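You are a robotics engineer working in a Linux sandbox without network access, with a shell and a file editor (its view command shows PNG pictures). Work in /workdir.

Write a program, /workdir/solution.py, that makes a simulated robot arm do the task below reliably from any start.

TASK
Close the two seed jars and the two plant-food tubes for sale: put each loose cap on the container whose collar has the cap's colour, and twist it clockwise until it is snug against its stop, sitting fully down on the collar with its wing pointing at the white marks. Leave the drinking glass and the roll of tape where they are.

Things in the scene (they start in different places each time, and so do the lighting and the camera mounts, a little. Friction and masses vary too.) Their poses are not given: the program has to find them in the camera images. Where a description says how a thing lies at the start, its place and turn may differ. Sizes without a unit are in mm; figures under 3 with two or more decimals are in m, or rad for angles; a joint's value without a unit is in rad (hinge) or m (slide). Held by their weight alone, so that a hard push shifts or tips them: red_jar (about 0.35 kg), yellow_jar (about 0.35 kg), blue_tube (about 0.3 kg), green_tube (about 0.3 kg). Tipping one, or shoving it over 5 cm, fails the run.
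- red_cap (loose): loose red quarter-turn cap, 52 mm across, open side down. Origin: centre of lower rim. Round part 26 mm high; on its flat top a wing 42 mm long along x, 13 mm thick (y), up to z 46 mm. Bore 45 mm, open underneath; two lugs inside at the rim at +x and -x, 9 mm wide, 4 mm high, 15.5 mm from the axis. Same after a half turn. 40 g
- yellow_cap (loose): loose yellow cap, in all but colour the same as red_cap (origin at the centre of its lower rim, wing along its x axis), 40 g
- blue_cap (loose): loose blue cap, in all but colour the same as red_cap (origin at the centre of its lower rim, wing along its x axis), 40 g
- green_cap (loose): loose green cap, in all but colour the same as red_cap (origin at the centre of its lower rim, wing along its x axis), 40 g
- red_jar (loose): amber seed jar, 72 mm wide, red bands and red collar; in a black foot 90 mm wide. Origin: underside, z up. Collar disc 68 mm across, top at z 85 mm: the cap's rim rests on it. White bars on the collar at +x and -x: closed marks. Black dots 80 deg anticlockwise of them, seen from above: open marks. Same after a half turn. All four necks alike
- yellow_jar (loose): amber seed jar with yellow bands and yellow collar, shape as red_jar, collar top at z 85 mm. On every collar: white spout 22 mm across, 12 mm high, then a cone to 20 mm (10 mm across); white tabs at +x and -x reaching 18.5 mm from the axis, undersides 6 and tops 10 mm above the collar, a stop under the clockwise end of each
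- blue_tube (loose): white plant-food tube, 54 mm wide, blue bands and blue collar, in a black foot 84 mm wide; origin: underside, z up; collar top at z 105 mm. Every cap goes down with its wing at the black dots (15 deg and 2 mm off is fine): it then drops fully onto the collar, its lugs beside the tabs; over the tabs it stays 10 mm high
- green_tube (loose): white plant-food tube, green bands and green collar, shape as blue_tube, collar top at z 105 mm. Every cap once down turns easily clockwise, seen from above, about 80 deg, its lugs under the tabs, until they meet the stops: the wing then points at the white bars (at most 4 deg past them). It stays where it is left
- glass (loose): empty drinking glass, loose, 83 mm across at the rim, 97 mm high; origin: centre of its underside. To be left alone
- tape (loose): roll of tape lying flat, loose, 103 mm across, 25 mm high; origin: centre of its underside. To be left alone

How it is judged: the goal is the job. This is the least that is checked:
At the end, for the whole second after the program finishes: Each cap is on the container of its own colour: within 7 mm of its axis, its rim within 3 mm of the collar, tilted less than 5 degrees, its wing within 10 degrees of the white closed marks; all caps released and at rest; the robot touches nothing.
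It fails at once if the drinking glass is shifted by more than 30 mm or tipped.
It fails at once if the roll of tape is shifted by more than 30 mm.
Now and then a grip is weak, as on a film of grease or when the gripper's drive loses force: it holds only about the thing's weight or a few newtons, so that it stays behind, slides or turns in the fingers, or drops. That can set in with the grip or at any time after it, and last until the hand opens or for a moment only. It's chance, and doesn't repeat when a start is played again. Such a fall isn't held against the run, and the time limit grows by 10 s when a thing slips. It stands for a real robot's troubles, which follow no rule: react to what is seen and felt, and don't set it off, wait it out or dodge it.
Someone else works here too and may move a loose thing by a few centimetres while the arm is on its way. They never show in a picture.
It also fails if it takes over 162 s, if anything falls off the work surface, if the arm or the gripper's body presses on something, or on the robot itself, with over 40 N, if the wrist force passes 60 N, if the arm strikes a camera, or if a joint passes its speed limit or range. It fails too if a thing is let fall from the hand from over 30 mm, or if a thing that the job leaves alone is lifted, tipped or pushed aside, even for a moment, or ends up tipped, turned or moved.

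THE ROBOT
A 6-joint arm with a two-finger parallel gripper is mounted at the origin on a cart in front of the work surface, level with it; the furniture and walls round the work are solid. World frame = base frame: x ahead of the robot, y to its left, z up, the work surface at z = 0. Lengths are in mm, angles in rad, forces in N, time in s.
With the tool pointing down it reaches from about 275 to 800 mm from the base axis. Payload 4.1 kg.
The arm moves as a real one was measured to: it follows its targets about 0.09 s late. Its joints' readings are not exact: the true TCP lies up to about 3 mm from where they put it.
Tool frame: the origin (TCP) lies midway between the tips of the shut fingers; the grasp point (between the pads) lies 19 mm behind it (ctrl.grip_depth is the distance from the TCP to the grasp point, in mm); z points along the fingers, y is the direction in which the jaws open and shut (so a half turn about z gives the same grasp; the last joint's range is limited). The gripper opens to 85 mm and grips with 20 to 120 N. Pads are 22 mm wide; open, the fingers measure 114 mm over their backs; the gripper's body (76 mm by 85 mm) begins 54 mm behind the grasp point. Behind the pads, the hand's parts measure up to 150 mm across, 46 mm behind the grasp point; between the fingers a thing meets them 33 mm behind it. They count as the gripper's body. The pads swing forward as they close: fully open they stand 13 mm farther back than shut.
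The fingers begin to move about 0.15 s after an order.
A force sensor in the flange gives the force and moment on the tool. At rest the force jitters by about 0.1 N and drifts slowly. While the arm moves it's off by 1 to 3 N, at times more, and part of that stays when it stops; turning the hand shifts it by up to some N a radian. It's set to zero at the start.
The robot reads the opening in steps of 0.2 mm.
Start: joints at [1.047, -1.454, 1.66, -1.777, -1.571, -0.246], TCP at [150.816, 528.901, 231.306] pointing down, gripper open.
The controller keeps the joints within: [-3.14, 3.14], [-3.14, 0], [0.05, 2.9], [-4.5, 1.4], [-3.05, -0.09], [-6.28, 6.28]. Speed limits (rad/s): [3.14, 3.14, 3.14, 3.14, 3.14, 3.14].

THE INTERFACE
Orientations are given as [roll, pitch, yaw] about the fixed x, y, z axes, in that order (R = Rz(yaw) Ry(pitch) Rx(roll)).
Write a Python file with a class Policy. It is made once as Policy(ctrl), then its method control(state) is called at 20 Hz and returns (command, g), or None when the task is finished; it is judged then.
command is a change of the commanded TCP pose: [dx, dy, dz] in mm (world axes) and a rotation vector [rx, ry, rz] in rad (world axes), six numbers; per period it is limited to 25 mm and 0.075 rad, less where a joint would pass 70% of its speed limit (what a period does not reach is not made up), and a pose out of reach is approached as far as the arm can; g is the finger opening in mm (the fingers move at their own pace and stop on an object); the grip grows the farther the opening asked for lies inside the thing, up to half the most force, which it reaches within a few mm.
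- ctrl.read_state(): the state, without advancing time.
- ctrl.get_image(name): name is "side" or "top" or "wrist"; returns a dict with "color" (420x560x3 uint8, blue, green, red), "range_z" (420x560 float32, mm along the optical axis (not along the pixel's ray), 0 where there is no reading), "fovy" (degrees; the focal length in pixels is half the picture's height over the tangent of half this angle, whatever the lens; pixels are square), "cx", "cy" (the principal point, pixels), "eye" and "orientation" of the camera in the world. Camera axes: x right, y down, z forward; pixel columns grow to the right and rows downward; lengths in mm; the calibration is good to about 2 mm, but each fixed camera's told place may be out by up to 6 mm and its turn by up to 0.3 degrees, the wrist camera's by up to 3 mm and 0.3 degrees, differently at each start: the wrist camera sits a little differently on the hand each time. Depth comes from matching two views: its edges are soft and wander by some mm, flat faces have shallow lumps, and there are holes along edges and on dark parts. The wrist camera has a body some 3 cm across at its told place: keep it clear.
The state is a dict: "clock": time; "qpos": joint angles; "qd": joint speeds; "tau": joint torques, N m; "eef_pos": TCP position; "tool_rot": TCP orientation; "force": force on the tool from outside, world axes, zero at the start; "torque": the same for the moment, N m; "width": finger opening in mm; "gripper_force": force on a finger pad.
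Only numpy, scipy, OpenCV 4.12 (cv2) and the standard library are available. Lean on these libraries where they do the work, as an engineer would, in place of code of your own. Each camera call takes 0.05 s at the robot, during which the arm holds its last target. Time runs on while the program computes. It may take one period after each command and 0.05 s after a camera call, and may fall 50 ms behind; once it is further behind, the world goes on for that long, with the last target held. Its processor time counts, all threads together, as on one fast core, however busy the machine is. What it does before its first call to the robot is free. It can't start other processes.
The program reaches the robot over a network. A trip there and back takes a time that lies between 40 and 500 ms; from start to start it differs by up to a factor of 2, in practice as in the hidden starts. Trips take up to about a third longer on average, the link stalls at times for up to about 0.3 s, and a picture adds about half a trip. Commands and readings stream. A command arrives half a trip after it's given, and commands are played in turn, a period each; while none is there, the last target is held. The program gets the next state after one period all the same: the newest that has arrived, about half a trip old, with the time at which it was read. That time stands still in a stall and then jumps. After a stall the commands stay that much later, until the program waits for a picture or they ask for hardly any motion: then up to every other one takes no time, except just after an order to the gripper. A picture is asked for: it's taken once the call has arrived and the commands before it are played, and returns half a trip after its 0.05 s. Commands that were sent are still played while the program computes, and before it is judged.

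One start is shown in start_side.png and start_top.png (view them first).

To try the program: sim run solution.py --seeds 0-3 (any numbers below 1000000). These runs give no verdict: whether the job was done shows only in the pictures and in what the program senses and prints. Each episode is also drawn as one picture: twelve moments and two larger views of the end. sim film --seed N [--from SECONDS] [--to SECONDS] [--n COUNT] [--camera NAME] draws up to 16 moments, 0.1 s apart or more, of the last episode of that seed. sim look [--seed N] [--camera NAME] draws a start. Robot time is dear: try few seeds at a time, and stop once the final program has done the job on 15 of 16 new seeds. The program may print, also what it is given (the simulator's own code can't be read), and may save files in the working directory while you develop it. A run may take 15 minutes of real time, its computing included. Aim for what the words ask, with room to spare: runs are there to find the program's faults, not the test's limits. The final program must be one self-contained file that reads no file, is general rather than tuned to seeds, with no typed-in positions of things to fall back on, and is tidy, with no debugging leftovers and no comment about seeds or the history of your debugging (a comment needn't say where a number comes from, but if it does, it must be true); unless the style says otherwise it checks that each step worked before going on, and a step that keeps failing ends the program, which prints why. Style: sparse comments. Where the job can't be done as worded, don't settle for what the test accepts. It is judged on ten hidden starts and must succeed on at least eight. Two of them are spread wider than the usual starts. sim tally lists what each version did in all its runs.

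View /workdir/start_side.png

View /workdir/start_top.png

```bash
cd /workdir; ls -la; sim --help; sim run --help; sim look --help; sim film --help; nproc; python3 -c "import cv2,scipy,numpy;print(cv2.__version__,scipy.__version__,numpy.__version__)"
```

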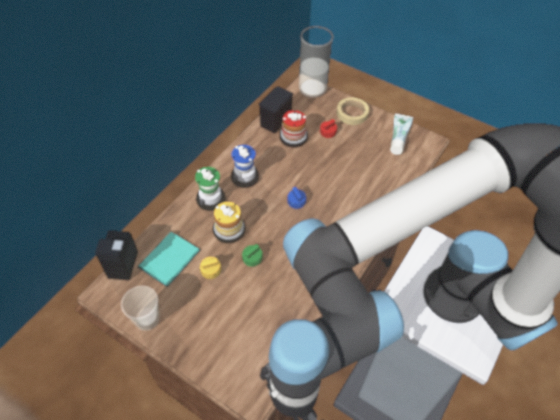

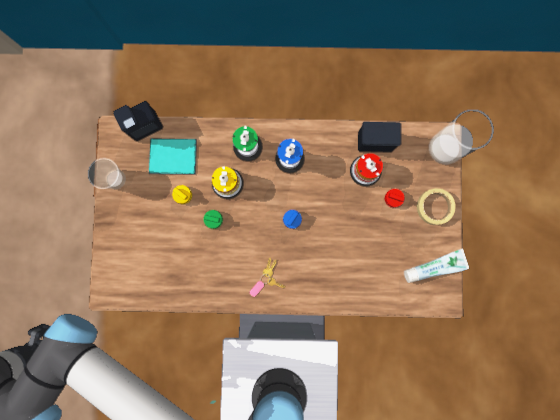

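```text
total 612
drwxr-xr-x  3 agent agent   4096 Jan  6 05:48 .
drwxr-xr-x 23 root  root    4096 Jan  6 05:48 ..
drwxr-xr-x  2 agent agent   4096 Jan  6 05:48 pics
-rw-r--r--  1 agent agent 350523 Jan  1  1970 start_side.png
-rw-r--r--  1 agent agent 258629 Jan  1  1970 start_top.png
usage: sim [-h] {run,look,film,tally} ...

positional arguments:
  {run,look,film,tally}

options:
  -h, --help            show this help message and exit
usage: sim run [-h] [--seeds SEEDS] [--film] program

positional arguments:
  program

options:
  -h, --help     show this help message and exit
  --seeds SEEDS
  --film
usage: sim look [-h] [--seed SEED] [--camera CAMERA]

options:
  -h, --help       show this help message and exit
  --seed SEED
  --camera CAMERA
usage: sim film [-h] [--seed SEED] [--from START] [--to STOP] [--n N]
                [--camera CAMERA]

options:
  -h, --help       show this help message and exit
  --seed SEED
  --from START
  --to STOP
  --n N
  --camera CAMERA
4
4.12.0 1.16.1 2.3.5
```

```bash
cd /workdir; for s in 1 2 3 4 5 6; do sim look --seed $s --camera top; done; sim look --seed 1 --camera wrist; ls pics
mkdir -p d; cat > p0.py <<'E'
import pickle,numpy as np,time,os
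class Policy:
    def __init__(s,c):
        s.c=c;s.n=0
        print([a for a in dir(c) if not a.startswith('_')], c.grip_depth)
    def control(s,st):
        print(st)
        o={}
        for n in ('top','side','wrist'):
            o[n]=s.c.get_image(n);print(n,{k:v for k,v in o[n].items() if k not in('color','range_z')},s.c.read_state()['clock'])
        o['st']=st
        pickle.dump(o,open('/workdir/d/s%d.pk'%len(os.listdir('/workdir/d')),'wb'))
        return None
E
sim run p0.py --seeds 0
```

```text
picture: /workdir/pics/look_1.png
picture: /workdir/pics/look_2.png
picture: /workdir/pics/look_3.png
picture: /workdir/pics/look_4.png
picture: /workdir/pics/look_5.png
picture: /workdir/pics/look_6.png
picture: /workdir/pics/look_7.png
look_1.png
look_2.png
look_3.png
look_4.png
look_5.png
look_6.png
look_7.png
seed 0: ran (1.79 s)
  peaks (forces smoothed over 0.04 s; joint_speed as a share of its limit): {'wrist_N': 0.02, 'joint_speed': 0.0}
  printed:
    ['MotionError', 'get_image', 'grip_depth', 'read_state'] 18.700000000000003
    {'clock': 0.0, 'qpos': array([ 1.04688 , -1.453512,  1.660032, -1.777296, -1.5708  , -0.246132]), 'qd': array([ 8.74093892e-04, -4.41659748e-04, -1.48850683e-03, -1.39595705e-04,
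           -1.15203504e-03, -2.51822263e-05]), 'tau': array([ 4.19683697e-03, -2.79280299e+01, -2.26641356e+01, -2.51742798e+00,
           -3.84729543e-03,  2.07409167e-03]), 'eef_pos': array([150.81954798, 528.88633663, 231.29665076]), 'tool_rot': array([-3.14159126e+00,  2.06091810e-05,  1.29301200e+00]), 'force': array([0., 0., 0.]), 'torque': array([-7.81701398e-05, -1.09987884e-03,  6.65328149e-04]), 'gripper_force': 0.0, 'width': 85.34}
    top {'fovy': 46.93983688012579, 'cx': 284.2902848369484, 'cy': 214.21569871715656, 'eye': array([ 387.64843562,   16.77065692, 1345.78686593]), 'orientation': array([-3.04959390e+00, -1.71557418e-03, -1.56812470e+00])} 0.1333
    side {'fovy': 42.928201148187085, 'cx': 279.80156654785674, 'cy': 199.77922277613922, 'eye': array([  18.21038141,  769.5423543 , 1219.48700335]), 'orientation': array([-2.48501981,  0.00881735, -2.61369204])} 0.2667
    wrist {'fovy': 54.493522058877836, 'cx': 280.67124972898523, 'cy': 210.65760369778573, 'eye': array([186.58150269, 598.23701932, 375.96552691]), 'orientation': array([ 2.83948365e+00,  1.05893208e-04, -2.77621902e-01])} 0.4583
1 run
```

```bash
cd /workdir; python3 -c "
import cv2,numpy as np
a=[cv2.imread('pics/look_%d.png'%i) for i in range(1,8)]
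print([x.shape for x in a])
cv2.imwrite('m.png',np.vstack([np.hstack(a[0:3]),np.hstack(a[3:6])]))
import pickle
o=pickle.load(open('d/s0.pk','rb'))
r=[]
for n in ('top','side','wrist'):
  z=o[n]['range_z'];v=z[z>0];lo,hi=np.percentile(v,[3,70]) if n!='top' else (1200,1420)
  r.append(np.vstack([o[n]['color'],cv2.applyColorMap(np.clip((z-lo)/(hi-lo)*255,0,255).astype('u1'),cv2.COLORMAP_TURBO)]))
cv2.imwrite('m2.png',np.hstack(r))
"
```

View /workdir/m.png

View /workdir/m2.png

```text
[(420, 560, 3), (420, 560, 3), (420, 560, 3), (420, 560, 3), (420, 560, 3), (420, 560, 3), (420, 560, 3)]
```

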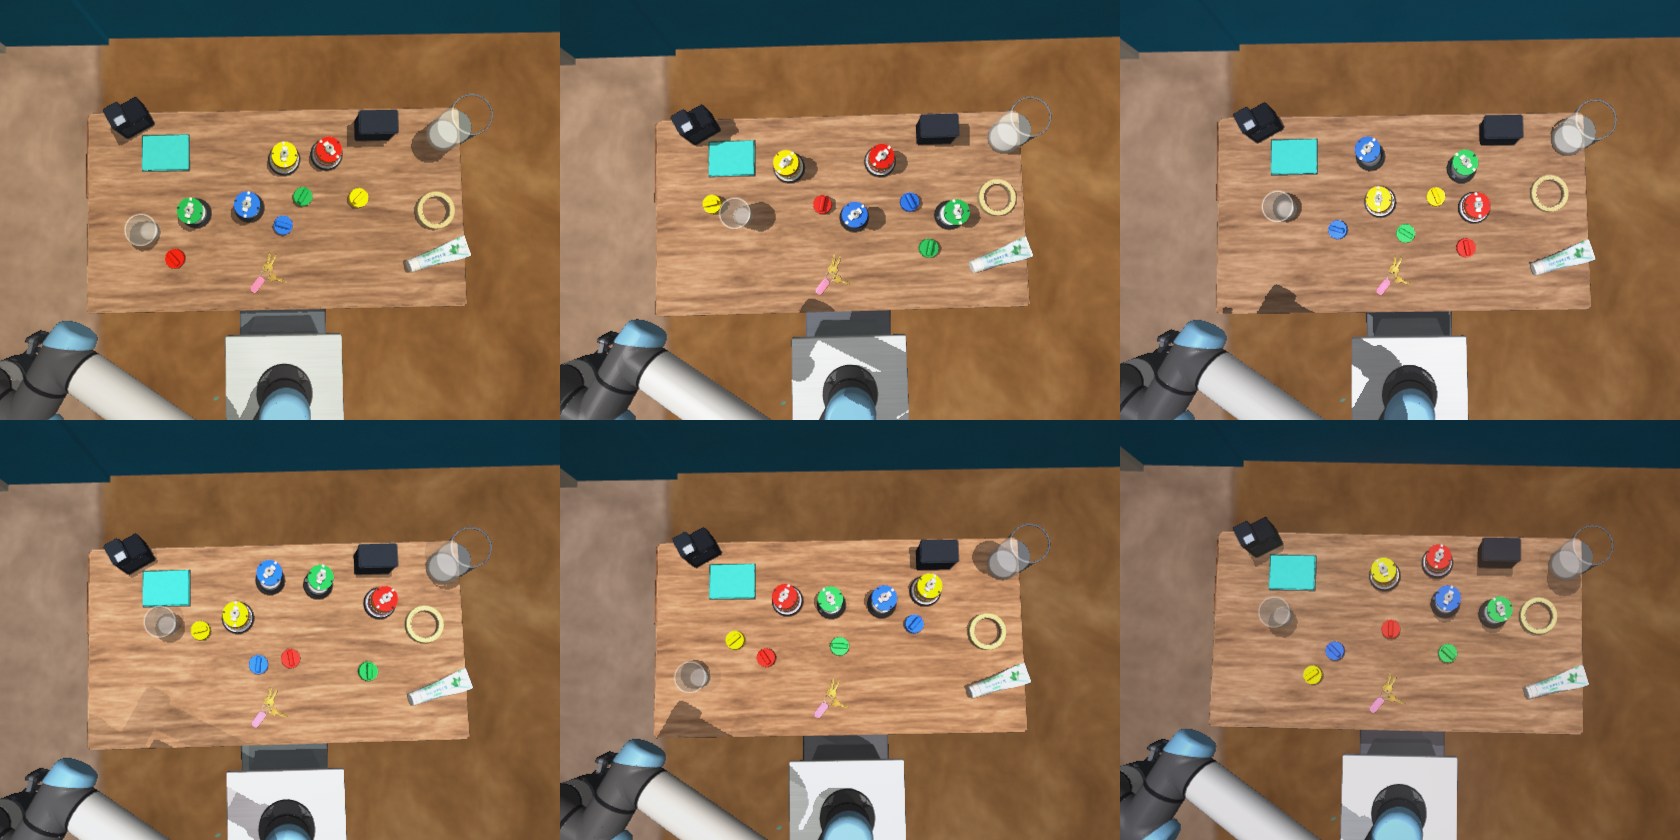

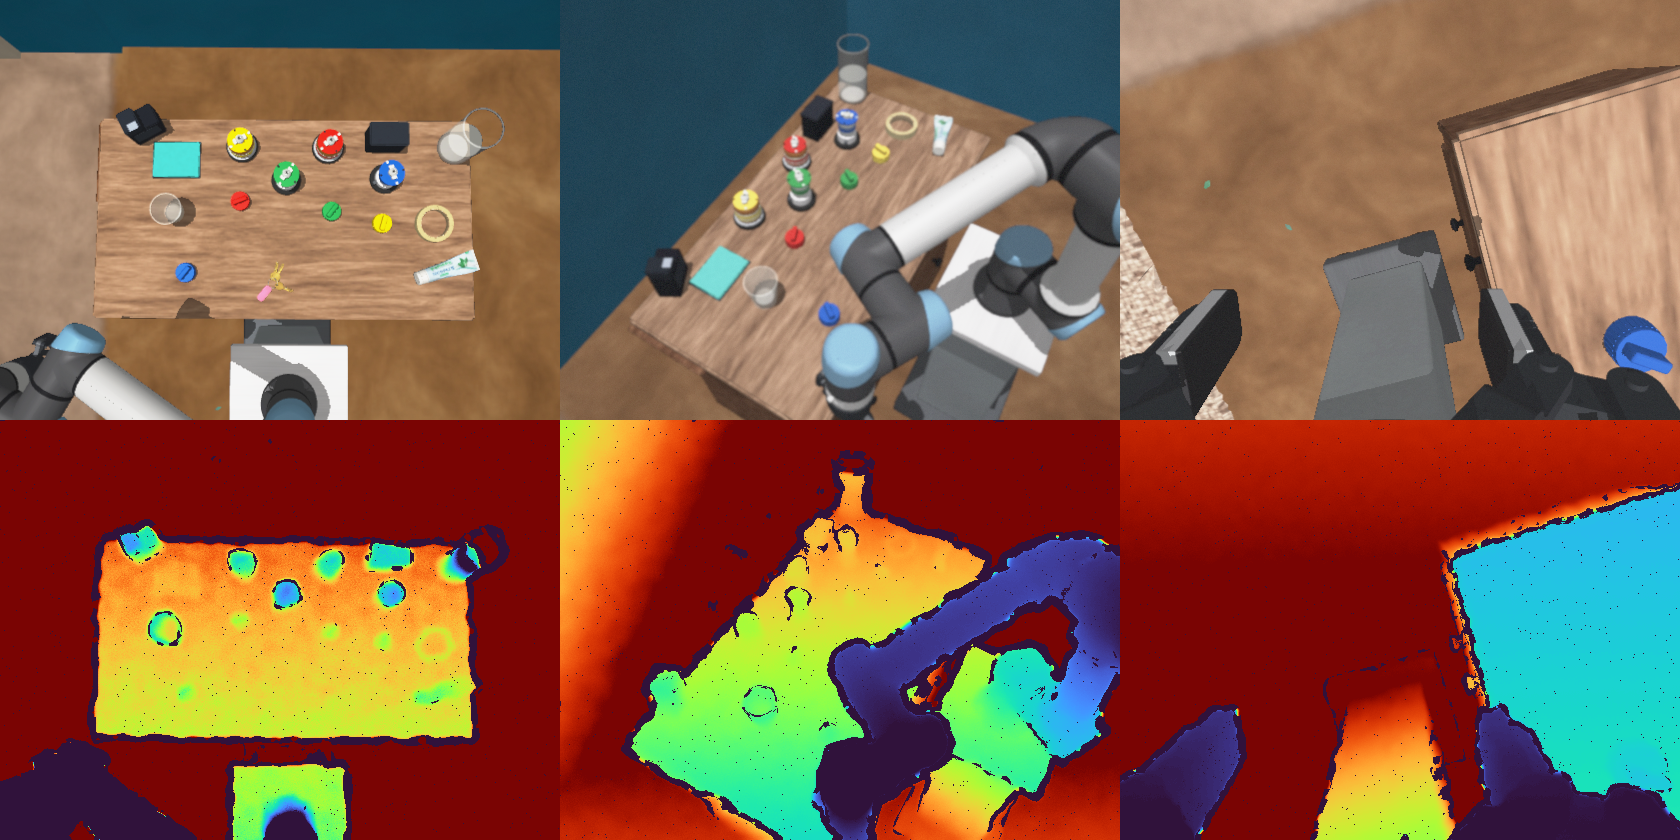

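```bash
cd /workdir; cat > a.py <<'E'
import cv2,numpy as np,pickle
from scipy.spatial.transform import Rotation as Ro
o=pickle.load(open('d/s0.pk','rb'))
def cloud(im):
    f=210/np.tan(np.radians(im['fovy']/2));v,u=np.mgrid[:420,:560];z=im['range_z']
    return np.dstack([(u-im['cx'])/f*z,(v-im['cy'])/f*z,z])@Ro.from_euler('xyz',im['orientation']).as_matrix().T+im['eye']
P=cloud(o['top']);h=P[...,2];h[o['top']['range_z']==0]=-50
c=cv2.applyColorMap(np.clip((h+20)/170*255,0,255).astype('u1'),cv2.COLORMAP_TURBO)
cv2.imwrite('m.png',cv2.resize(np.vstack([o['top']['color'][95:330,85:515],c[95:330,85:515]]),None,fx=3,fy=3,interpolation=0))
for n,(u,v) in dict(box1=(130,122),box2=(385,135),vase=(465,135),pad=(175,160),t1=(120,300),t2=(450,305),t3=(280,240),t4=(280,130),y=(240,140),g=(286,172),glass=(152,208)).items():print(n,P[v,u].round(), h[v-8:v+8,u-8:u+8].max().round())
st=o['st'];R=Ro.from_euler('xyz',st['tool_rot']).as_matrix()
print(R.T@(o['wrist']['eye']-st['eef_pos']),R.T@Ro.from_euler('xyz',o['wrist']['orientation']).as_matrix())
P=cloud(o['side']);print(P[30:100,280:310,2][o['side']['range_z'][30:100,280:310]>0].max())
E
python3 a.py
```

View /workdir/m.png

```text
box1 [737. 412. 128.] 135.0
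box2 [ 712. -249.  101.] 112.0
vase [388.  17. -50.] 203.0
pad [662. 320.  15.] 23.0
t1 [274. 464.   4.] 11.0
t2 [ 263. -439.    8.] 11.0
t3 [439.  26.   8.] 13.0
t4 [750.  28.   7.] 15.0
y [697. 131. 104.] 108.0
g [609.  11. 125.] 129.0
glass [521. 365.  73.] 85.0
[  76.496013     15.37310141 -144.67047408] [[ 1.62426715e-04 -9.54717226e-01 -2.97514693e-01]
 [ 9.99999981e-01  1.86161766e-04 -5.14432849e-05]
 [ 1.04499651e-04 -2.97514680e-01  9.54717238e-01]]
183.34524245666717
```

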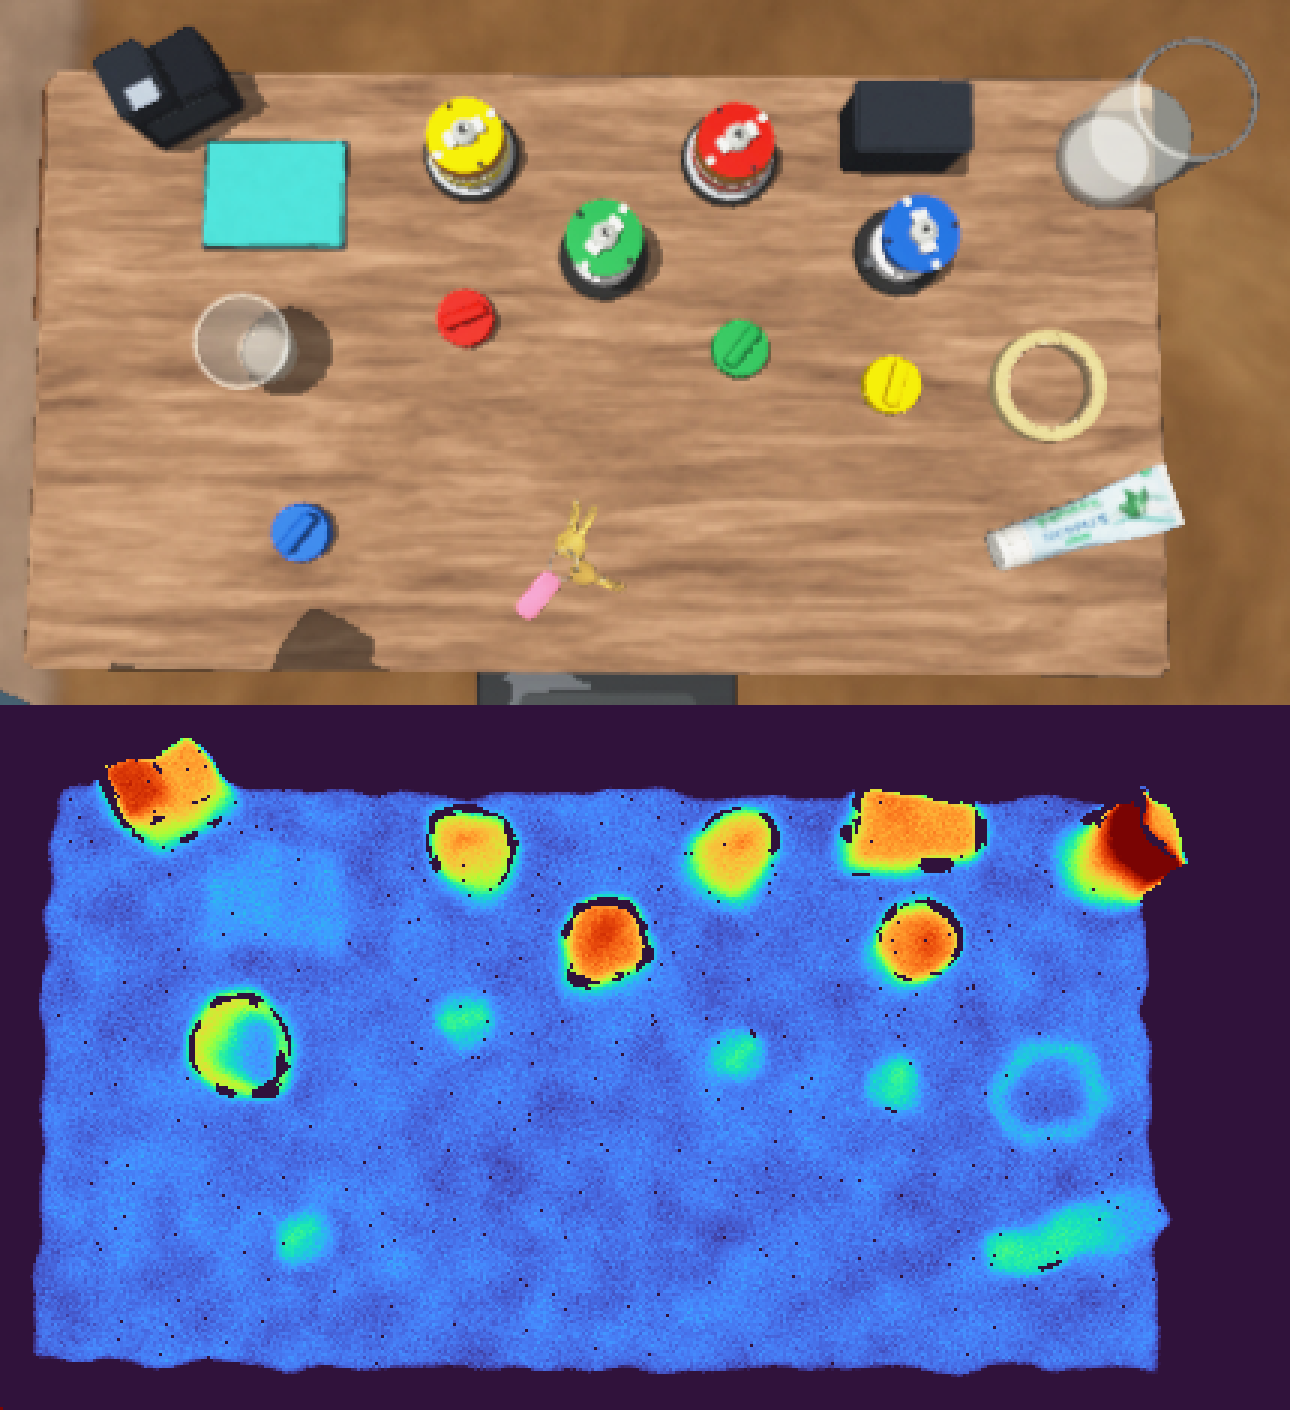

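```bash
cd /workdir; cat > p1.py <<'E'
import pickle,numpy as np,time,os,cv2
from scipy.spatial.transform import Rotation as Ro
HUE=dict(red=0,yellow=28,green=68,blue=108)
def cloud(im):
    f=210/np.tan(np.radians(im['fovy']/2));v,u=np.mgrid[:420,:560];z=im['range_z']
    return np.dstack([(u-im['cx'])/f*z,(v-im['cy'])/f*z,z])@Ro.from_euler('xyz',im['orientation']).as_matrix().T+im['eye']
def survey(im):
    P=cloud(im);hsv=cv2.cvtColor(im['color'],cv2.COLOR_BGR2HSV).astype(int);o={}
    for c,h in HUE.items():
        m=(abs((hsv[...,0]-h+90)%180-90)<7+3*(c in('green','blue')))&(hsv[...,1]>120)&(hsv[...,2]>90)&(P[...,2]>10)&(P[...,2]<150)
        n,l,s,_=cv2.connectedComponentsWithStats(m.astype('u1'))
        for i in np.argsort(s[:,4])[:-1]:
            if s[i,4]>120:
                p=np.median(P[l==i],0);o[c,'cap' if p[2]<60 else 'box']=p
    return o
class Policy:
    def __init__(s,c):
        s.c=c;s.gen=s.run();s.g=35;s.log=[];s.ims=[]
    def control(s,st):
        s.st=st;s.log.append(st)
        return next(s.gen,None)
    def move(s,p,yaw,v=350):
        d=np.array(p)-s.p;a=yaw-s.yaw
        n=int(max(np.linalg.norm(d)/v*1.5,abs(a)/1.3*1.5,.3)*20)
        t=np.linspace(0,1,n+1);w=np.diff(t*t*(3-2*t))
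        for k in w: yield np.r_[d*k,0,0,a*k],s.g
        s.p=np.array(p,float);s.yaw=yaw
    def snap(s,tag):
        for i in range(6): yield np.zeros(6),s.g
        im=s.c.get_image('wrist');st=s.c.read_state();im['st']=st;im['tag']=tag;s.ims.append(im)
        print(tag,round(st['clock'],2),(st['eef_pos']-s.p).round(2),st['tool_rot'].round(4),round(s.yaw,4),st['force'].round(1),st['torque'].round(3),st['width'])
    def run(s):
        s.p=s.st['eef_pos'].copy();s.yaw=s.st['tool_rot'][2]
        top=s.c.get_image('top');o=survey(top);print(o)
        yield from s.move([400,300,230],0)
        for c in HUE:
            for kind,z,off in (('cap',150,45),('cap',65,0),('box',190,50)):
                p=o[c,kind]
                for yaw in ((0,1.57,3.14) if c=='blue' and kind=='box' else (0,)):
                    yield from s.move(np.r_[p[:2]-off*np.array([np.cos(yaw),np.sin(yaw)]),max(z,160)],yaw)
                    yield from s.move(np.r_[s.p[:2],z],yaw)
                    yield from s.snap((c,kind,z))
                    yield from s.move(np.r_[s.p[:2],190],yaw)
        pickle.dump(dict(top=top,o=o,ims=s.ims,log=s.log),open('/workdir/d/w%d.pk'%len(os.listdir('/workdir/d')),'wb'))
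E
sim run p1.py --seeds 0; ls d; python3 -c "
import cv2,numpy as np,pickle
o=pickle.load(open('d/w1.pk','rb'))
a=[i['color'] for i in o['ims']]
cv2.imwrite('m.png',np.vstack([np.hstack(a[i:i+3]) for i in (0,3,6,9)]))
"
```

View /workdir/m.png

```text
seed 0: ran (34.7 s)
  peaks (forces smoothed over 0.04 s; joint_speed as a share of its limit): {'wrist_N': 3.07, 'joint_speed': 0.41}
  printed:
    {('red', 'cap'): array([545.86673365, 136.90905257,  28.98411561]), ('red', 'box'): array([ 694.96224962, -105.89294316,   84.2015444 ]), ('yellow', 'cap'): array([ 487.73723122, -251.55177858,   29.64123054]), ('yellow', 'box'): array([695.55045409, 132.31887329,  83.88357319]), ('green', 'cap'): array([ 517.799131  , -112.36951118,   28.44196155]), ('green', 'box'): array([605.91343682,  10.78607443, 106.69754862]), ('blue', 'cap'): array([351.53432615, 281.80956065,  25.80654707]), ('blue', 'box'): array([ 607.39703666, -255.66710622,  101.4732173 ])}
    ('red', 'cap', 150) 3.21 [-0.01  0.01 -0.  ] [ 3.1416  0.     -0.    ] 0 [ 4.6 -4.7 -0.3] [-0.176 -0.166 -0.064] 35.02
    ('red', 'cap', 65) 4.68 [-0.01  0.    0.  ] [ 3.1416  0.     -0.    ] 0 [ 3.7 -5.   0.1] [-0.164 -0.125 -0.053] 35.02
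    ('red', 'box', 190) 7.05 [0.   0.01 0.04] [ 3.1416 -0.     -0.    ] 0 [ 4.  -4.5  0.1] [-0.141 -0.14  -0.04 ] 35.02
    ('yellow', 'cap', 150) 9.18 [-0.01  0.01  0.02] [ 3.1416 -0.     -0.    ] 0 [ 4.  -4.7  0.3] [-0.158 -0.154 -0.067] 35.02
    ('yellow', 'cap', 65) 10.66 [ 0.    0.02 -0.01] [-3.1416  0.      0.    ] 0 [ 4.6 -4.5 -0.1] [-0.154 -0.148 -0.045] 35.02
    ('yellow', 'box', 190) 13.68 [-0.    0.01 -0.  ] [ 3.1416 -0.     -0.    ] 0 [ 4.3 -4.8  0. ] [-0.157 -0.147 -0.072] 35.02
    ('green', 'cap', 150) 16.0 [-0.01  0.02  0.01] [ 3.1416 -0.     -0.    ] 0 [ 5.3 -4.2 -0.1] [-0.145 -0.181 -0.064] 35.02
    ('green', 'cap', 65) 17.47 [-0.01  0.03 -0.01] [-3.1416  0.      0.    ] 0 [ 4.2 -5.6 -0.2] [-0.193 -0.15  -0.064] 35.02
    ('green', 'box', 190) 19.28 [0.   0.01 0.02] [ 3.1416 -0.     -0.    ] 0 [ 3.8 -5.  -0.4] [-0.173 -0.137 -0.051] 35.02
    ('blue', 'cap', 150) 21.91 [-0.01  0.02  0.02] [ 3.1416 -0.      0.    ] 0 [ 4.6 -4.5 -0.6] [-0.162 -0.15  -0.057] 35.02
    ('blue', 'cap', 65) 23.38 [-0.08 -0.02 -0.11] [ 3.1414e+00  4.0000e-04 -0.0000e+00] 0 [ 4.1 -4.4  0. ] [-0.152 -0.134 -0.053] 35.02
    ('blue', 'box', 190) 27.25 [-0.01  0.02 -0.01] [3.1416 0.     0.    ] 0 [ 4.3 -5.  -0.7] [-0.165 -0.15  -0.058] 35.02
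    ('blue', 'box', 190) 30.15 [0.02 0.04 0.  ] [ 3.1416 -0.      1.5701] 1.57 [-1.8  0.7 -0.2] [0.036 0.055 0.001] 35.02
    ('blue', 'box', 190) 33.02 [-0.    0.02  0.01] [3.1416 0.     3.14  ] 3.14 [-6.9 -6.4 -0.2] [-0.216  0.217 -0.052] 35.02
seed 0 drawn, picture: /workdir/pics/film_2_0.png
1 run
s0.pk
w1.pk
```

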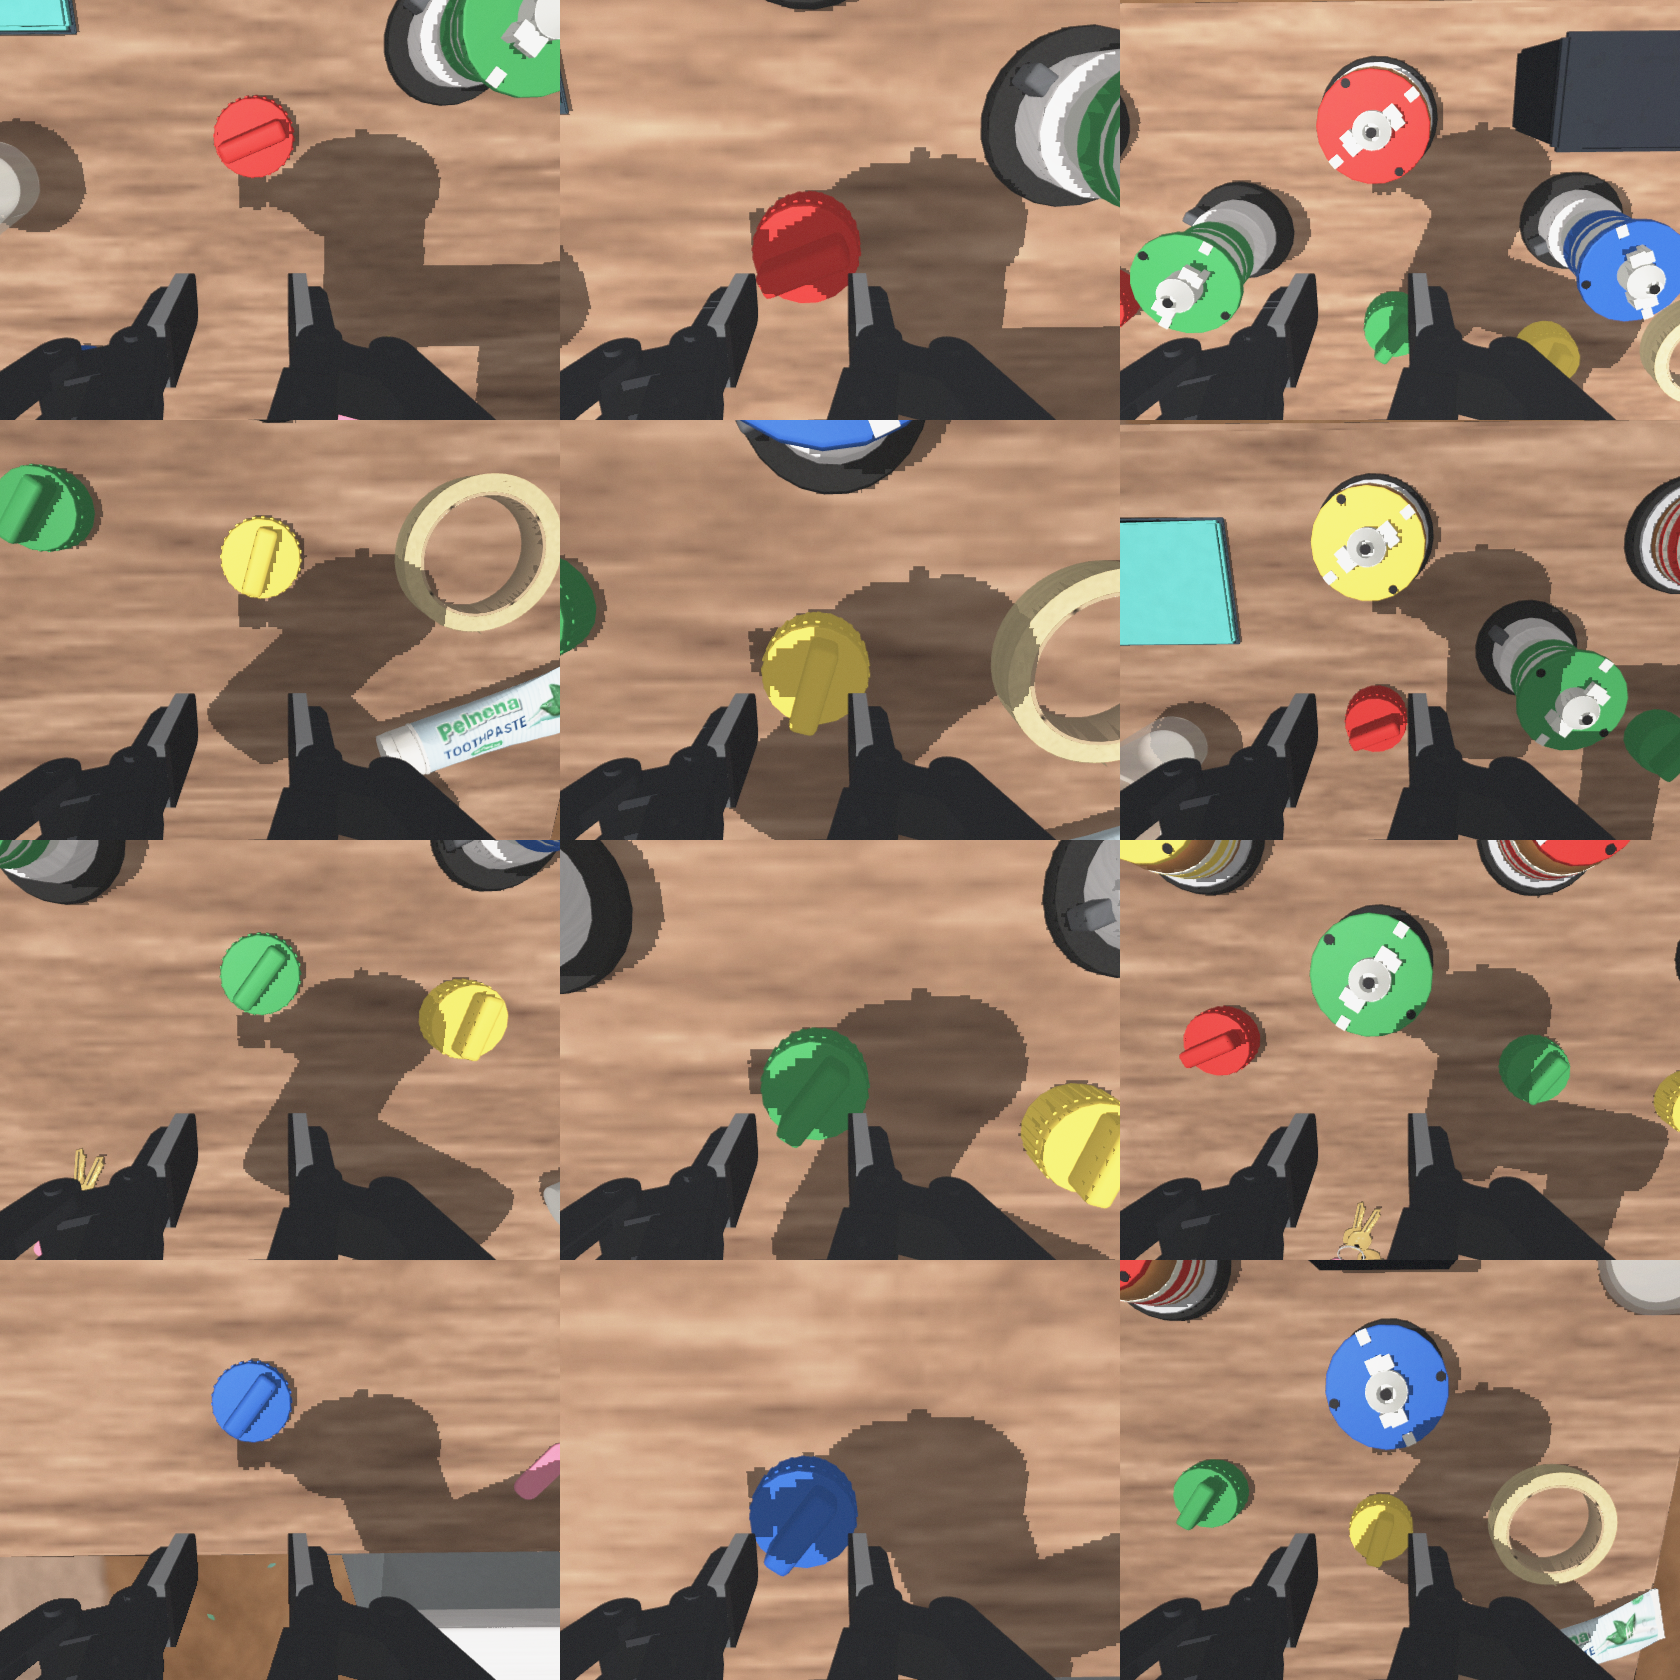

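```bash
cd /workdir; cat > a.py <<'E'
import cv2,numpy as np,pickle
from p1 import *
o=pickle.load(open('d/w1.pk','rb'))
rows=[]
for idx in ((0,3,6,9,2,11),(1,4,7,10,5,8)):
  a=[];b=[]
  for i in idx:
    im=o['ims'][i];P=cloud(im);h=P[...,2];h[im['range_z']==0]=-50
    v=130 if im['tag'][2]!=65 else 250
    sl=np.s_[v-75:v+75,180:330]
    if im['tag'][1]=='box':h=h-70
    a.append(im['color'][sl]);b.append(cv2.applyColorMap(np.clip((h[sl]+5)/60*255,0,255).astype('u1'),cv2.COLORMAP_TURBO))
    print(im['tag'],np.median(h[20:60,100:180]), h[sl].max())
  rows+=[np.hstack(a),np.hstack(b)]
cv2.imwrite('m.png',cv2.resize(np.vstack(rows),None,fx=2,fy=2))
E
python3 a.py
```

View /workdir/m.png

```text
('red', 'cap', 150) 3.7345547818175078 50.39081141998699
('yellow', 'cap', 150) 3.619087283253066 50.45815583121603
('green', 'cap', 150) 3.8334435486927134 50.734333111478975
('blue', 'cap', 150) 3.5844114949708796 50.50580534916429
('red', 'box', 190) -66.1972185609178 40.286457507252464
('blue', 'box', 190) -66.2455948387639 60.41718090576606
('red', 'cap', 65) 3.8983345338663185 108.15720269910757
('yellow', 'cap', 65) 3.7978813883141385 106.94357987463293
('green', 'cap', 65) 3.844343658044366 106.71517606159088
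('blue', 'cap', 65) 3.6934494357196854 109.38624526581354
('yellow', 'box', 190) -66.0344299968624 40.67676052036347
('green', 'box', 190) -65.89078576771297 60.586426662331434
```

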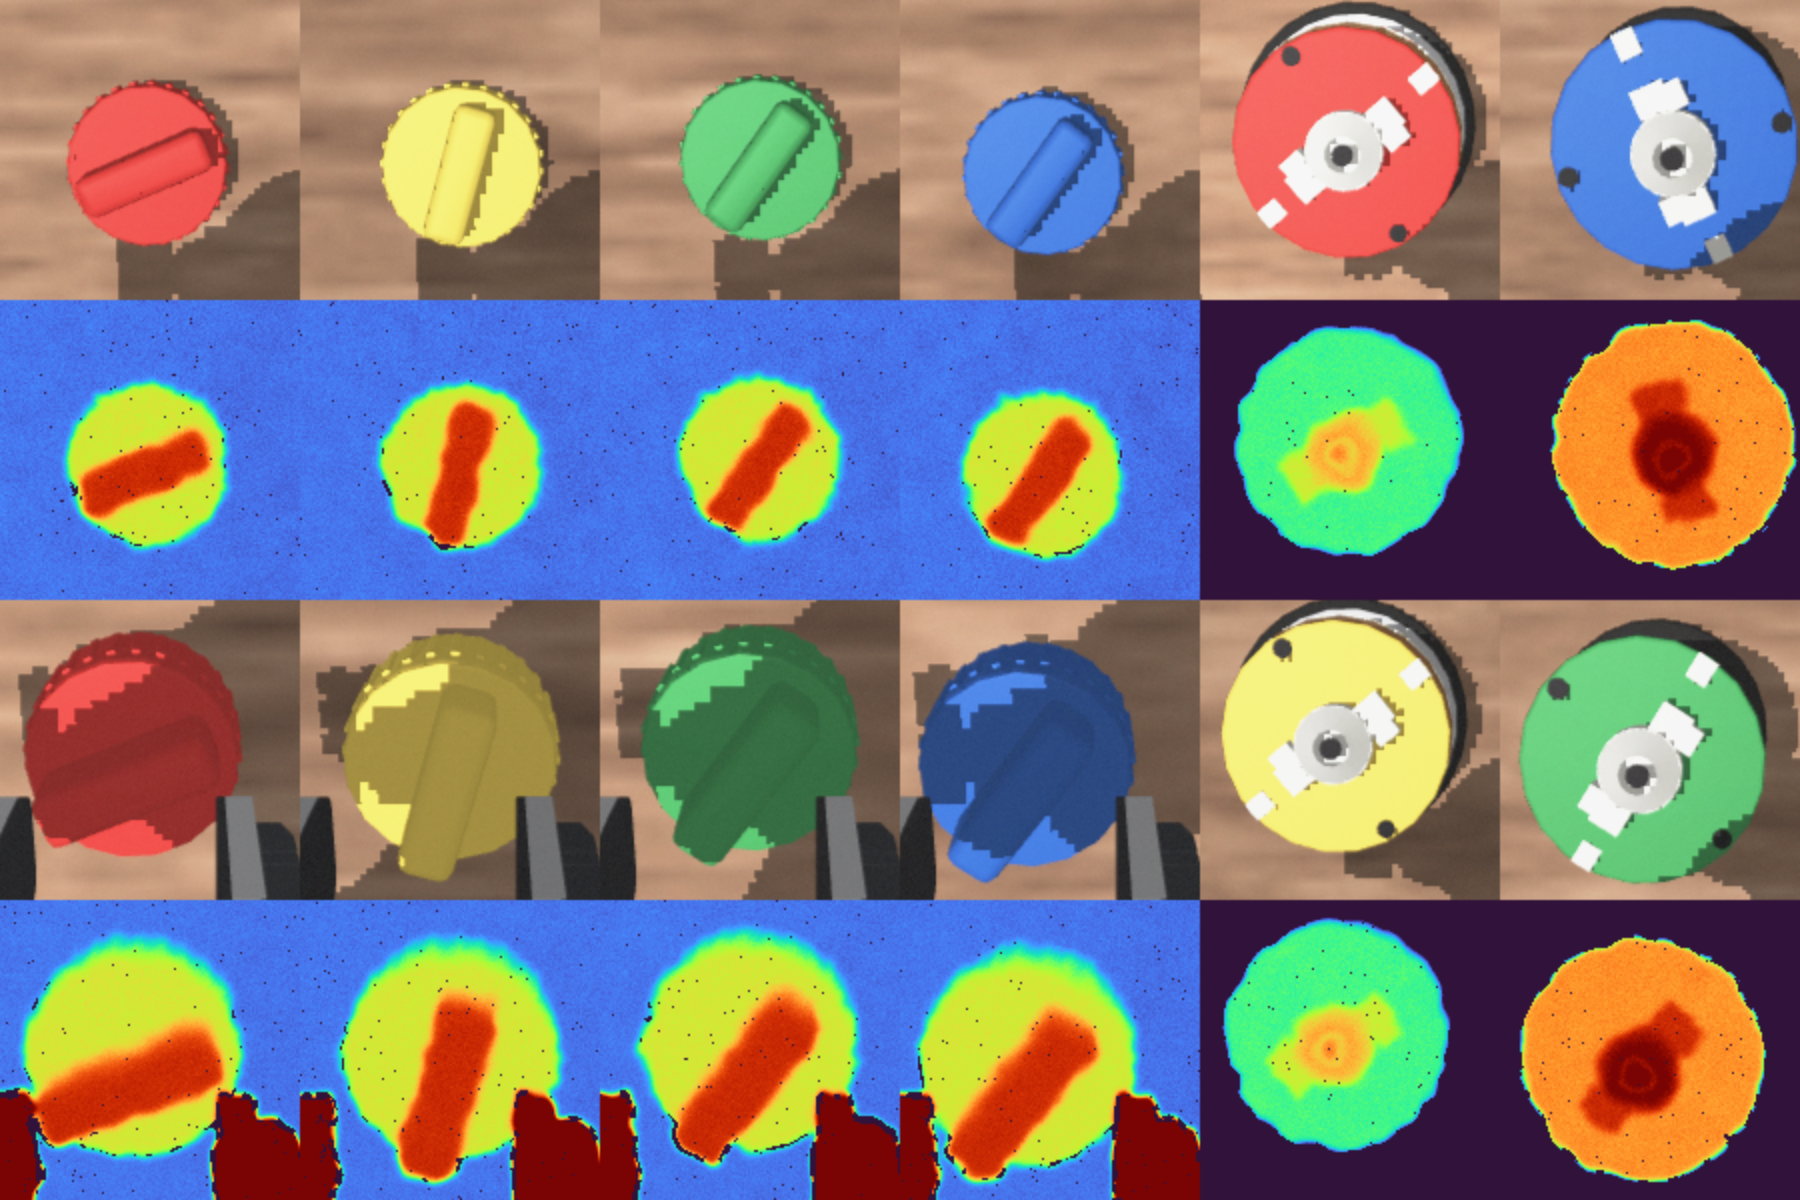

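```bash
cd /workdir; cat > solution.py <<'E'
"""Puts four quarter-turn caps on the containers of their colour and twists them shut."""
from collections import namedtuple

import cv2
import numpy as np
from scipy.optimize import least_squares
from scipy.spatial.transform import Rotation

HUES = {"red": (0, 6), "yellow": (28, 6), "green": (67, 11), "blue": (109, 9)}
COLLAR_Z = {"red": 85.0, "yellow": 85.0, "green": 105.0, "blue": 105.0}
COLLAR_R, SPOUT_H = 34.0, 20.0
CAP_R, CAP_H, WING_H = 26.0, 26.0, 20.0
OPEN_ANGLE = np.radians(80)

PERIOD = 0.05
TRAVEL_Z = 200.0
REACH = (300.0, 770.0)
LOOK_BACK = 62.0   # the hand stands back this far to put its camera over a thing
TIP_GAP = 4.0      # between the fingertips and the cap's flat top
CONTACT_N = 6.0
ATTEMPTS = 6
UP = np.array([0.0, 0.0, 1.0])

# turn: of the hand against the wing; width: of the wing between the pads
Grip = namedtuple("Grip", "turn width opening")
ACROSS = Grip(0.0, 13.0, 28.0)
LENGTHWISE = Grip(np.pi / 2, 42.0, 56.0)

# rim: centre of the lower rim; wing, marks: directions seen from above
Cap = namedtuple("Cap", "rim axis wing")
Collar = namedtuple("Collar", "centre marks")


class Retry(Exception):
    """A step did not work; the cap is to be found and taken afresh."""


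class Abort(Exception):
    """The job cannot go on."""


def half_turn(angle):
    return (angle + np.pi / 2) % np.pi - np.pi / 2


def heading(angle):
    return np.array([np.cos(angle), np.sin(angle), 0.0])


def lean(axis):
    return np.arccos(np.clip(axis[2], -1, 1))


def tilt_towards(axis):
    """The x and y of the rotation vector that takes the vertical to axis."""
    return np.cross(UP, axis)[:2] / np.sinc(lean(axis) / np.pi)


def rotation(pose):
    """A pose is [x, y, z, yaw, tilt about x, tilt about y], with the tool pointing down."""
    return Rotation.from_rotvec([pose[4], pose[5], 0]) * Rotation.from_euler("xyz", [np.pi, 0, pose[3]])


def fit_plane(points, tolerance=1.2):
    """Point and upward normal of the plane that holds the most points."""
    rng = np.random.default_rng(0)
    sample = points[:: max(1, len(points) // 500)]
    a, b, c = sample[rng.integers(len(sample), size=(3, 150))]
    normals = np.cross(b - a, c - a)
    normals /= np.linalg.norm(normals, axis=1, keepdims=True) + 1e-9
    votes = (np.abs(sample @ normals.T - (a * normals).sum(1)) < tolerance).sum(0)
    best = np.argmax(votes * normals.any(1))
    origin, normal = a[best], normals[best]
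    for _ in range(3):
        inliers = points[np.abs((points - origin) @ normal) < tolerance]
        origin = inliers.mean(0)
        normal = np.linalg.eigh(np.cov(inliers.T))[1][:, 0]
    return origin, normal * np.sign(normal[2])


def robust_fit(residual, start):
    """The fitted values and the share of the residuals that are within 1 mm."""
    for scale in (2.0, 0.4):
        fit = least_squares(residual, start, loss="cauchy", f_scale=scale, max_nfev=25)
        start = fit.x
    return fit.x, np.mean(np.abs(fit.fun) < 1.0)


class View:
    """A picture with its rays and points in the world frame."""

    def __init__(self, image, shift=0.0):
        self.hsv = cv2.cvtColor(image["color"], cv2.COLOR_BGR2HSV)
        self.depth = image["range_z"]
        rows, cols = self.depth.shape
        self.focal = rows / 2 / np.tan(np.radians(image["fovy"]) / 2)
        self.principal = np.array([image["cx"], image["cy"]])
        self.eye = np.asarray(image["eye"]) + shift
        self.frame = Rotation.from_euler("xyz", image["orientation"]).as_matrix()
        v, u = np.mgrid[:rows, :cols]
        rays = np.dstack([(u - image["cx"]) / self.focal, (v - image["cy"]) / self.focal, np.ones(u.shape)])
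        self.rays = (rays.reshape(-1, 3) @ self.frame.T).reshape(rays.shape)
        self.points = self.eye + self.rays * self.depth[..., None]
        self.valid = self.depth > 0

    def pixels(self, points):
        local = (points - self.eye) @ self.frame
        return (local[..., :2] / local[..., 2:] * self.focal + self.principal).astype(np.float32)

    def mask(self, colour):
        hue, spread = HUES[colour]
        off = np.abs((self.hsv[..., 0].astype(np.int16) - hue + 90) % 180 - 90)
        return (off <= spread) & (self.hsv[..., 1] > 95) & (self.hsv[..., 2] > 45)

    def blobs(self, mask, least):
        """Masks of the connected regions, the largest first."""
        _, labels, stats, _ = cv2.connectedComponentsWithStats(mask.astype(np.uint8))
        areas = stats[1:, cv2.CC_STAT_AREA]
        return [labels == i + 1 for i in np.argsort(-areas) if areas[i] >= least]

    def outline(self, colour, seed):
        """Rays along the outline of the colour's region round seed, less what the fingers hide."""
        _, labels = cv2.connectedComponents(self.mask(colour).astype(np.uint8))
        region = (labels == np.bincount(labels[seed]).argmax()).astype(np.uint8)
        inner = cv2.findContours(region, cv2.RETR_EXTERNAL, cv2.CHAIN_APPROX_NONE)[0]
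        u, v = max(inner, key=len)[:, 0].T
        nearer = self.valid & (self.depth < np.median(self.depth[seed]) - 8) & (region == 0)
        hidden = cv2.dilate(nearer.astype(np.uint8), np.ones((13, 13), np.uint8)) > 0
        hidden[[0, -1]] = hidden[:, [0, -1]] = True
        return self.rays[v, u][~hidden[v, u]]


def survey(view):
    """Rough places of the caps and the collars in the overhead picture."""
    caps, collars = {}, {}
    for colour, top in COLLAR_Z.items():
        for blob in view.blobs(view.mask(colour) & (view.hsv[..., 1] > 120), 90):
            if (blob & view.valid).sum() < 40:
                continue
            height = np.percentile(view.points[blob & view.valid][:, 2], 70)
            width = np.sqrt(blob.sum() * 4 / np.pi) * (view.eye[2] - height) / view.focal
            if 12 < height < 170 and 35 < width < 90:
                ray = view.rays[blob].mean(0)
                spot = view.eye + ray * (height - view.eye[2]) / ray[2]
                is_collar = height > top - 25 and width > 56
                (collars if is_collar else caps).setdefault(colour, spot)
    return caps, collars


def find_collar(view, colour, near):
    level = np.abs(view.points[..., 2] - COLLAR_Z[colour]) < 9
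    close = np.linalg.norm(view.points[..., :2] - near[:2], axis=2) < 100
    seed = view.mask(colour) & view.valid & level & close
    if seed.sum() < 600:
        return None
    height = np.median(view.points[seed][:, 2])
    rays = view.outline(colour, seed)
    if len(rays) < 100:
        return None
    edge = (view.eye + rays * ((height - view.eye[2]) / rays[:, 2:]))[:, :2]
    start = np.array(cv2.minEnclosingCircle(view.points[seed][:, :2].astype(np.float32))[0])
    xy, share = robust_fit(lambda c: np.linalg.norm(edge - c, axis=1) - (COLLAR_R - 0.4), start)
    centre = np.r_[xy, height]
    return Collar(centre, find_marks(view, centre) if share > 0.5 else None)


def find_marks(view, centre):
    """Direction of the two white bars, from the strip of the collar that a cap leaves free."""
    angles = np.radians(np.arange(0, 360, 0.5))
    circle = np.c_[np.cos(angles), np.sin(angles), np.zeros(len(angles))]
    ring = view.pixels(centre + np.linspace(29.5, 32.5, 7)[:, None, None] * circle)
    hsv = cv2.remap(view.hsv, ring, None, cv2.INTER_NEAREST).astype(float)
    white = ((hsv[..., 1] < 60) & (hsv[..., 2] > 0.45 * np.median(hsv[..., 2]))).mean(0)
    near = np.abs(half_turn(angles[:360, None] - angles)) < np.radians(6)
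    score = near @ white
    if score.max() < 10:
        return None
    peak = angles[np.argmax(score)]
    offsets = half_turn(angles - peak)
    bar_offsets = []
    for side in (np.cos(angles - peak) > 0, np.cos(angles - peak) < 0):
        weight = white * side * (np.abs(offsets) < np.radians(10))
        if weight.sum() > 2:
            bar_offsets.append(np.average(offsets, weights=weight))
    return peak + np.mean(bar_offsets)


def centre_on_outline(view, colour, seed, rim, axis):
    """Slides a cap across its axis until its round part fills the outline in the picture."""
    rays = view.outline(colour, seed)
    if len(rays) < 60:
        return rim, 0.0
    frame = Rotation.from_rotvec([*tilt_towards(axis), 0]).as_matrix()
    eye, rays = (view.eye - rim) @ frame, rays @ frame
    low, high = (eye[:2] + rays[:, :2] * (z - eye[2]) / rays[:, 2:] for z in (0.0, CAP_H))
    along = high - low

    def residual(c):
        t = np.clip(((c - low) * along).sum(1) / ((along ** 2).sum(1) + 1e-9), 0, 1)
        return np.linalg.norm(low + t[:, None] * along - c, axis=1) - (CAP_R - 0.4)

    xy, share = robust_fit(residual, np.zeros(2))
    return rim + frame[:, :2] @ xy, share


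def find_cap(view, colour, near, collar):
    """A cap that stands free, wing up; collar is its own container's, if that is in the picture."""
    points = view.points
    seed = view.mask(colour) & view.valid & (np.linalg.norm(points[..., :2] - near[:2], axis=2) < 100)
    on_collar = False
    if collar is not None:
        over = np.linalg.norm(points[..., :2] - collar.centre[:2], axis=2) < COLLAR_R + 8
        raised = seed & over & (points[..., 2] > collar.centre[2] + 12)
        on_collar = raised.sum() > 1000
        seed = raised if on_collar else seed & ~over
    blobs = view.blobs(seed, 1000)
    if not blobs:
        return None
    seed = blobs[0]
    top, axis = fit_plane(points[seed])
    rise = (points[seed] - top) @ axis
    wing = points[seed][np.abs(rise - WING_H) < 4]
    if len(wing) < 0.08 * seed.sum():
        return None
    middle = wing.mean(0)
    direction = np.linalg.eigh(np.cov(wing.T))[1][:, 2]
    rim = middle - axis * ((middle - top) @ axis + CAP_H)
    if not on_collar:
        centred, share = centre_on_outline(view, colour, seed, rim, axis)
        if share > 0.5:
            rim = centred
    return Cap(rim, axis, np.arctan2(direction[1], direction[0]))
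E
cat > a.py <<'E'
import cv2,numpy as np,pickle,time
from solution import *
np.set_printoptions(precision=2,suppress=True)
o=pickle.load(open('d/w1.pk','rb'))
print(survey(View(o['top'])))
for im in o['ims']:
    t=time.process_time();v=View(im);c,k,z=im['tag']
    if k=='cap':r=find_cap(v,c,o['o'][c,k],None);r=(r.rim,np.degrees(tilt_towards(r.axis)),np.degrees(half_turn(r.wing)))
    else:r=find_collar(v,c,o['o'][c,k]);r=(r.centre,np.degrees(r.marks))
    print(im['tag'],*r,round(time.process_time()-t,3))
L=o['log'];F=np.array([np.r_[s['force'],s['torque']] for s in L]);T=[s['clock'] for s in L]
print(np.unique(np.diff(T).round(2),return_counts=True))
E
python3 a.py; python3 -c "import matplotlib"
```

```text
({'red': array([545.62, 136.56,  34.72]), 'yellow': array([ 485.71, -249.83,   34.49]), 'green': array([605.42,  10.68, 110.59]), 'blue': array([351.52, 281.65,  31.63])}, {'red': array([ 697.55, -105.47,   88.19]), 'yellow': array([701.45, 134.16,  87.57]), 'blue': array([ 610.75, -261.39,  105.75])})
('red', 'cap', 150) [543.94 139.41   3.42] [ 0.21 -0.45] -67.26012419318556 0.189
('red', 'cap', 65) [543.86 138.58   3.69] [0.07 0.23] -67.95703972533437 0.206
('red', 'box', 190) [ 696.14 -104.68   88.73] 130.5925805214724 0.175
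('yellow', 'cap', 150) [ 485.36 -253.74    3.51] [ 0.14 -0.53] -14.588347719238282 0.159
('yellow', 'cap', 65) [ 484.88 -254.56    3.6 ] [0.14 0.2 ] -15.837693159202734 0.159
('yellow', 'box', 190) [698.56 136.56  88.75] 129.19698757275444 0.178
('green', 'cap', 150) [ 517.86 -114.37    3.33] [ 0.04 -0.53] -36.602741948670136 0.155
('green', 'cap', 65) [ 516.96 -115.09    3.59] [0.28 0.29] -37.194179468080335 0.178
('green', 'box', 190) [604.44  11.75 108.65] 147.1226461038961 0.194
('blue', 'cap', 150) [346.38 285.75   3.29] [ 0.43 -0.03] -36.81486506487393 0.172
('blue', 'cap', 65) [345.9  285.03   3.47] [0.48 0.33] -38.068228652106065 0.187
('blue', 'box', 190) [ 610.2  -263.44  108.69] 24.32423780487805 0.207
('blue', 'box', 190) [ 610.9  -264.69  108.7 ] 24.35457656116339 0.193
('blue', 'box', 190) [ 612.27 -263.67  108.65] 24.03768973501415 0.207
(array([0.  , 0.01, 0.02, 0.03, 0.04, 0.05, 0.06, 0.07, 0.08, 0.1 , 0.18,
       0.19, 0.2 , 0.21, 0.22, 0.23, 0.28, 0.29, 0.38]), array([ 16,   2,   2,  18, 115, 306, 115,  16,   1,   1,   1,   2,   1,
         2,   6,   5,   1,   1,   1]))
Traceback (most recent call last):
  File "<string>", line 1, in <module>
    import matplotlib
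ModuleNotFoundError: No module named 'matplotlib'
```

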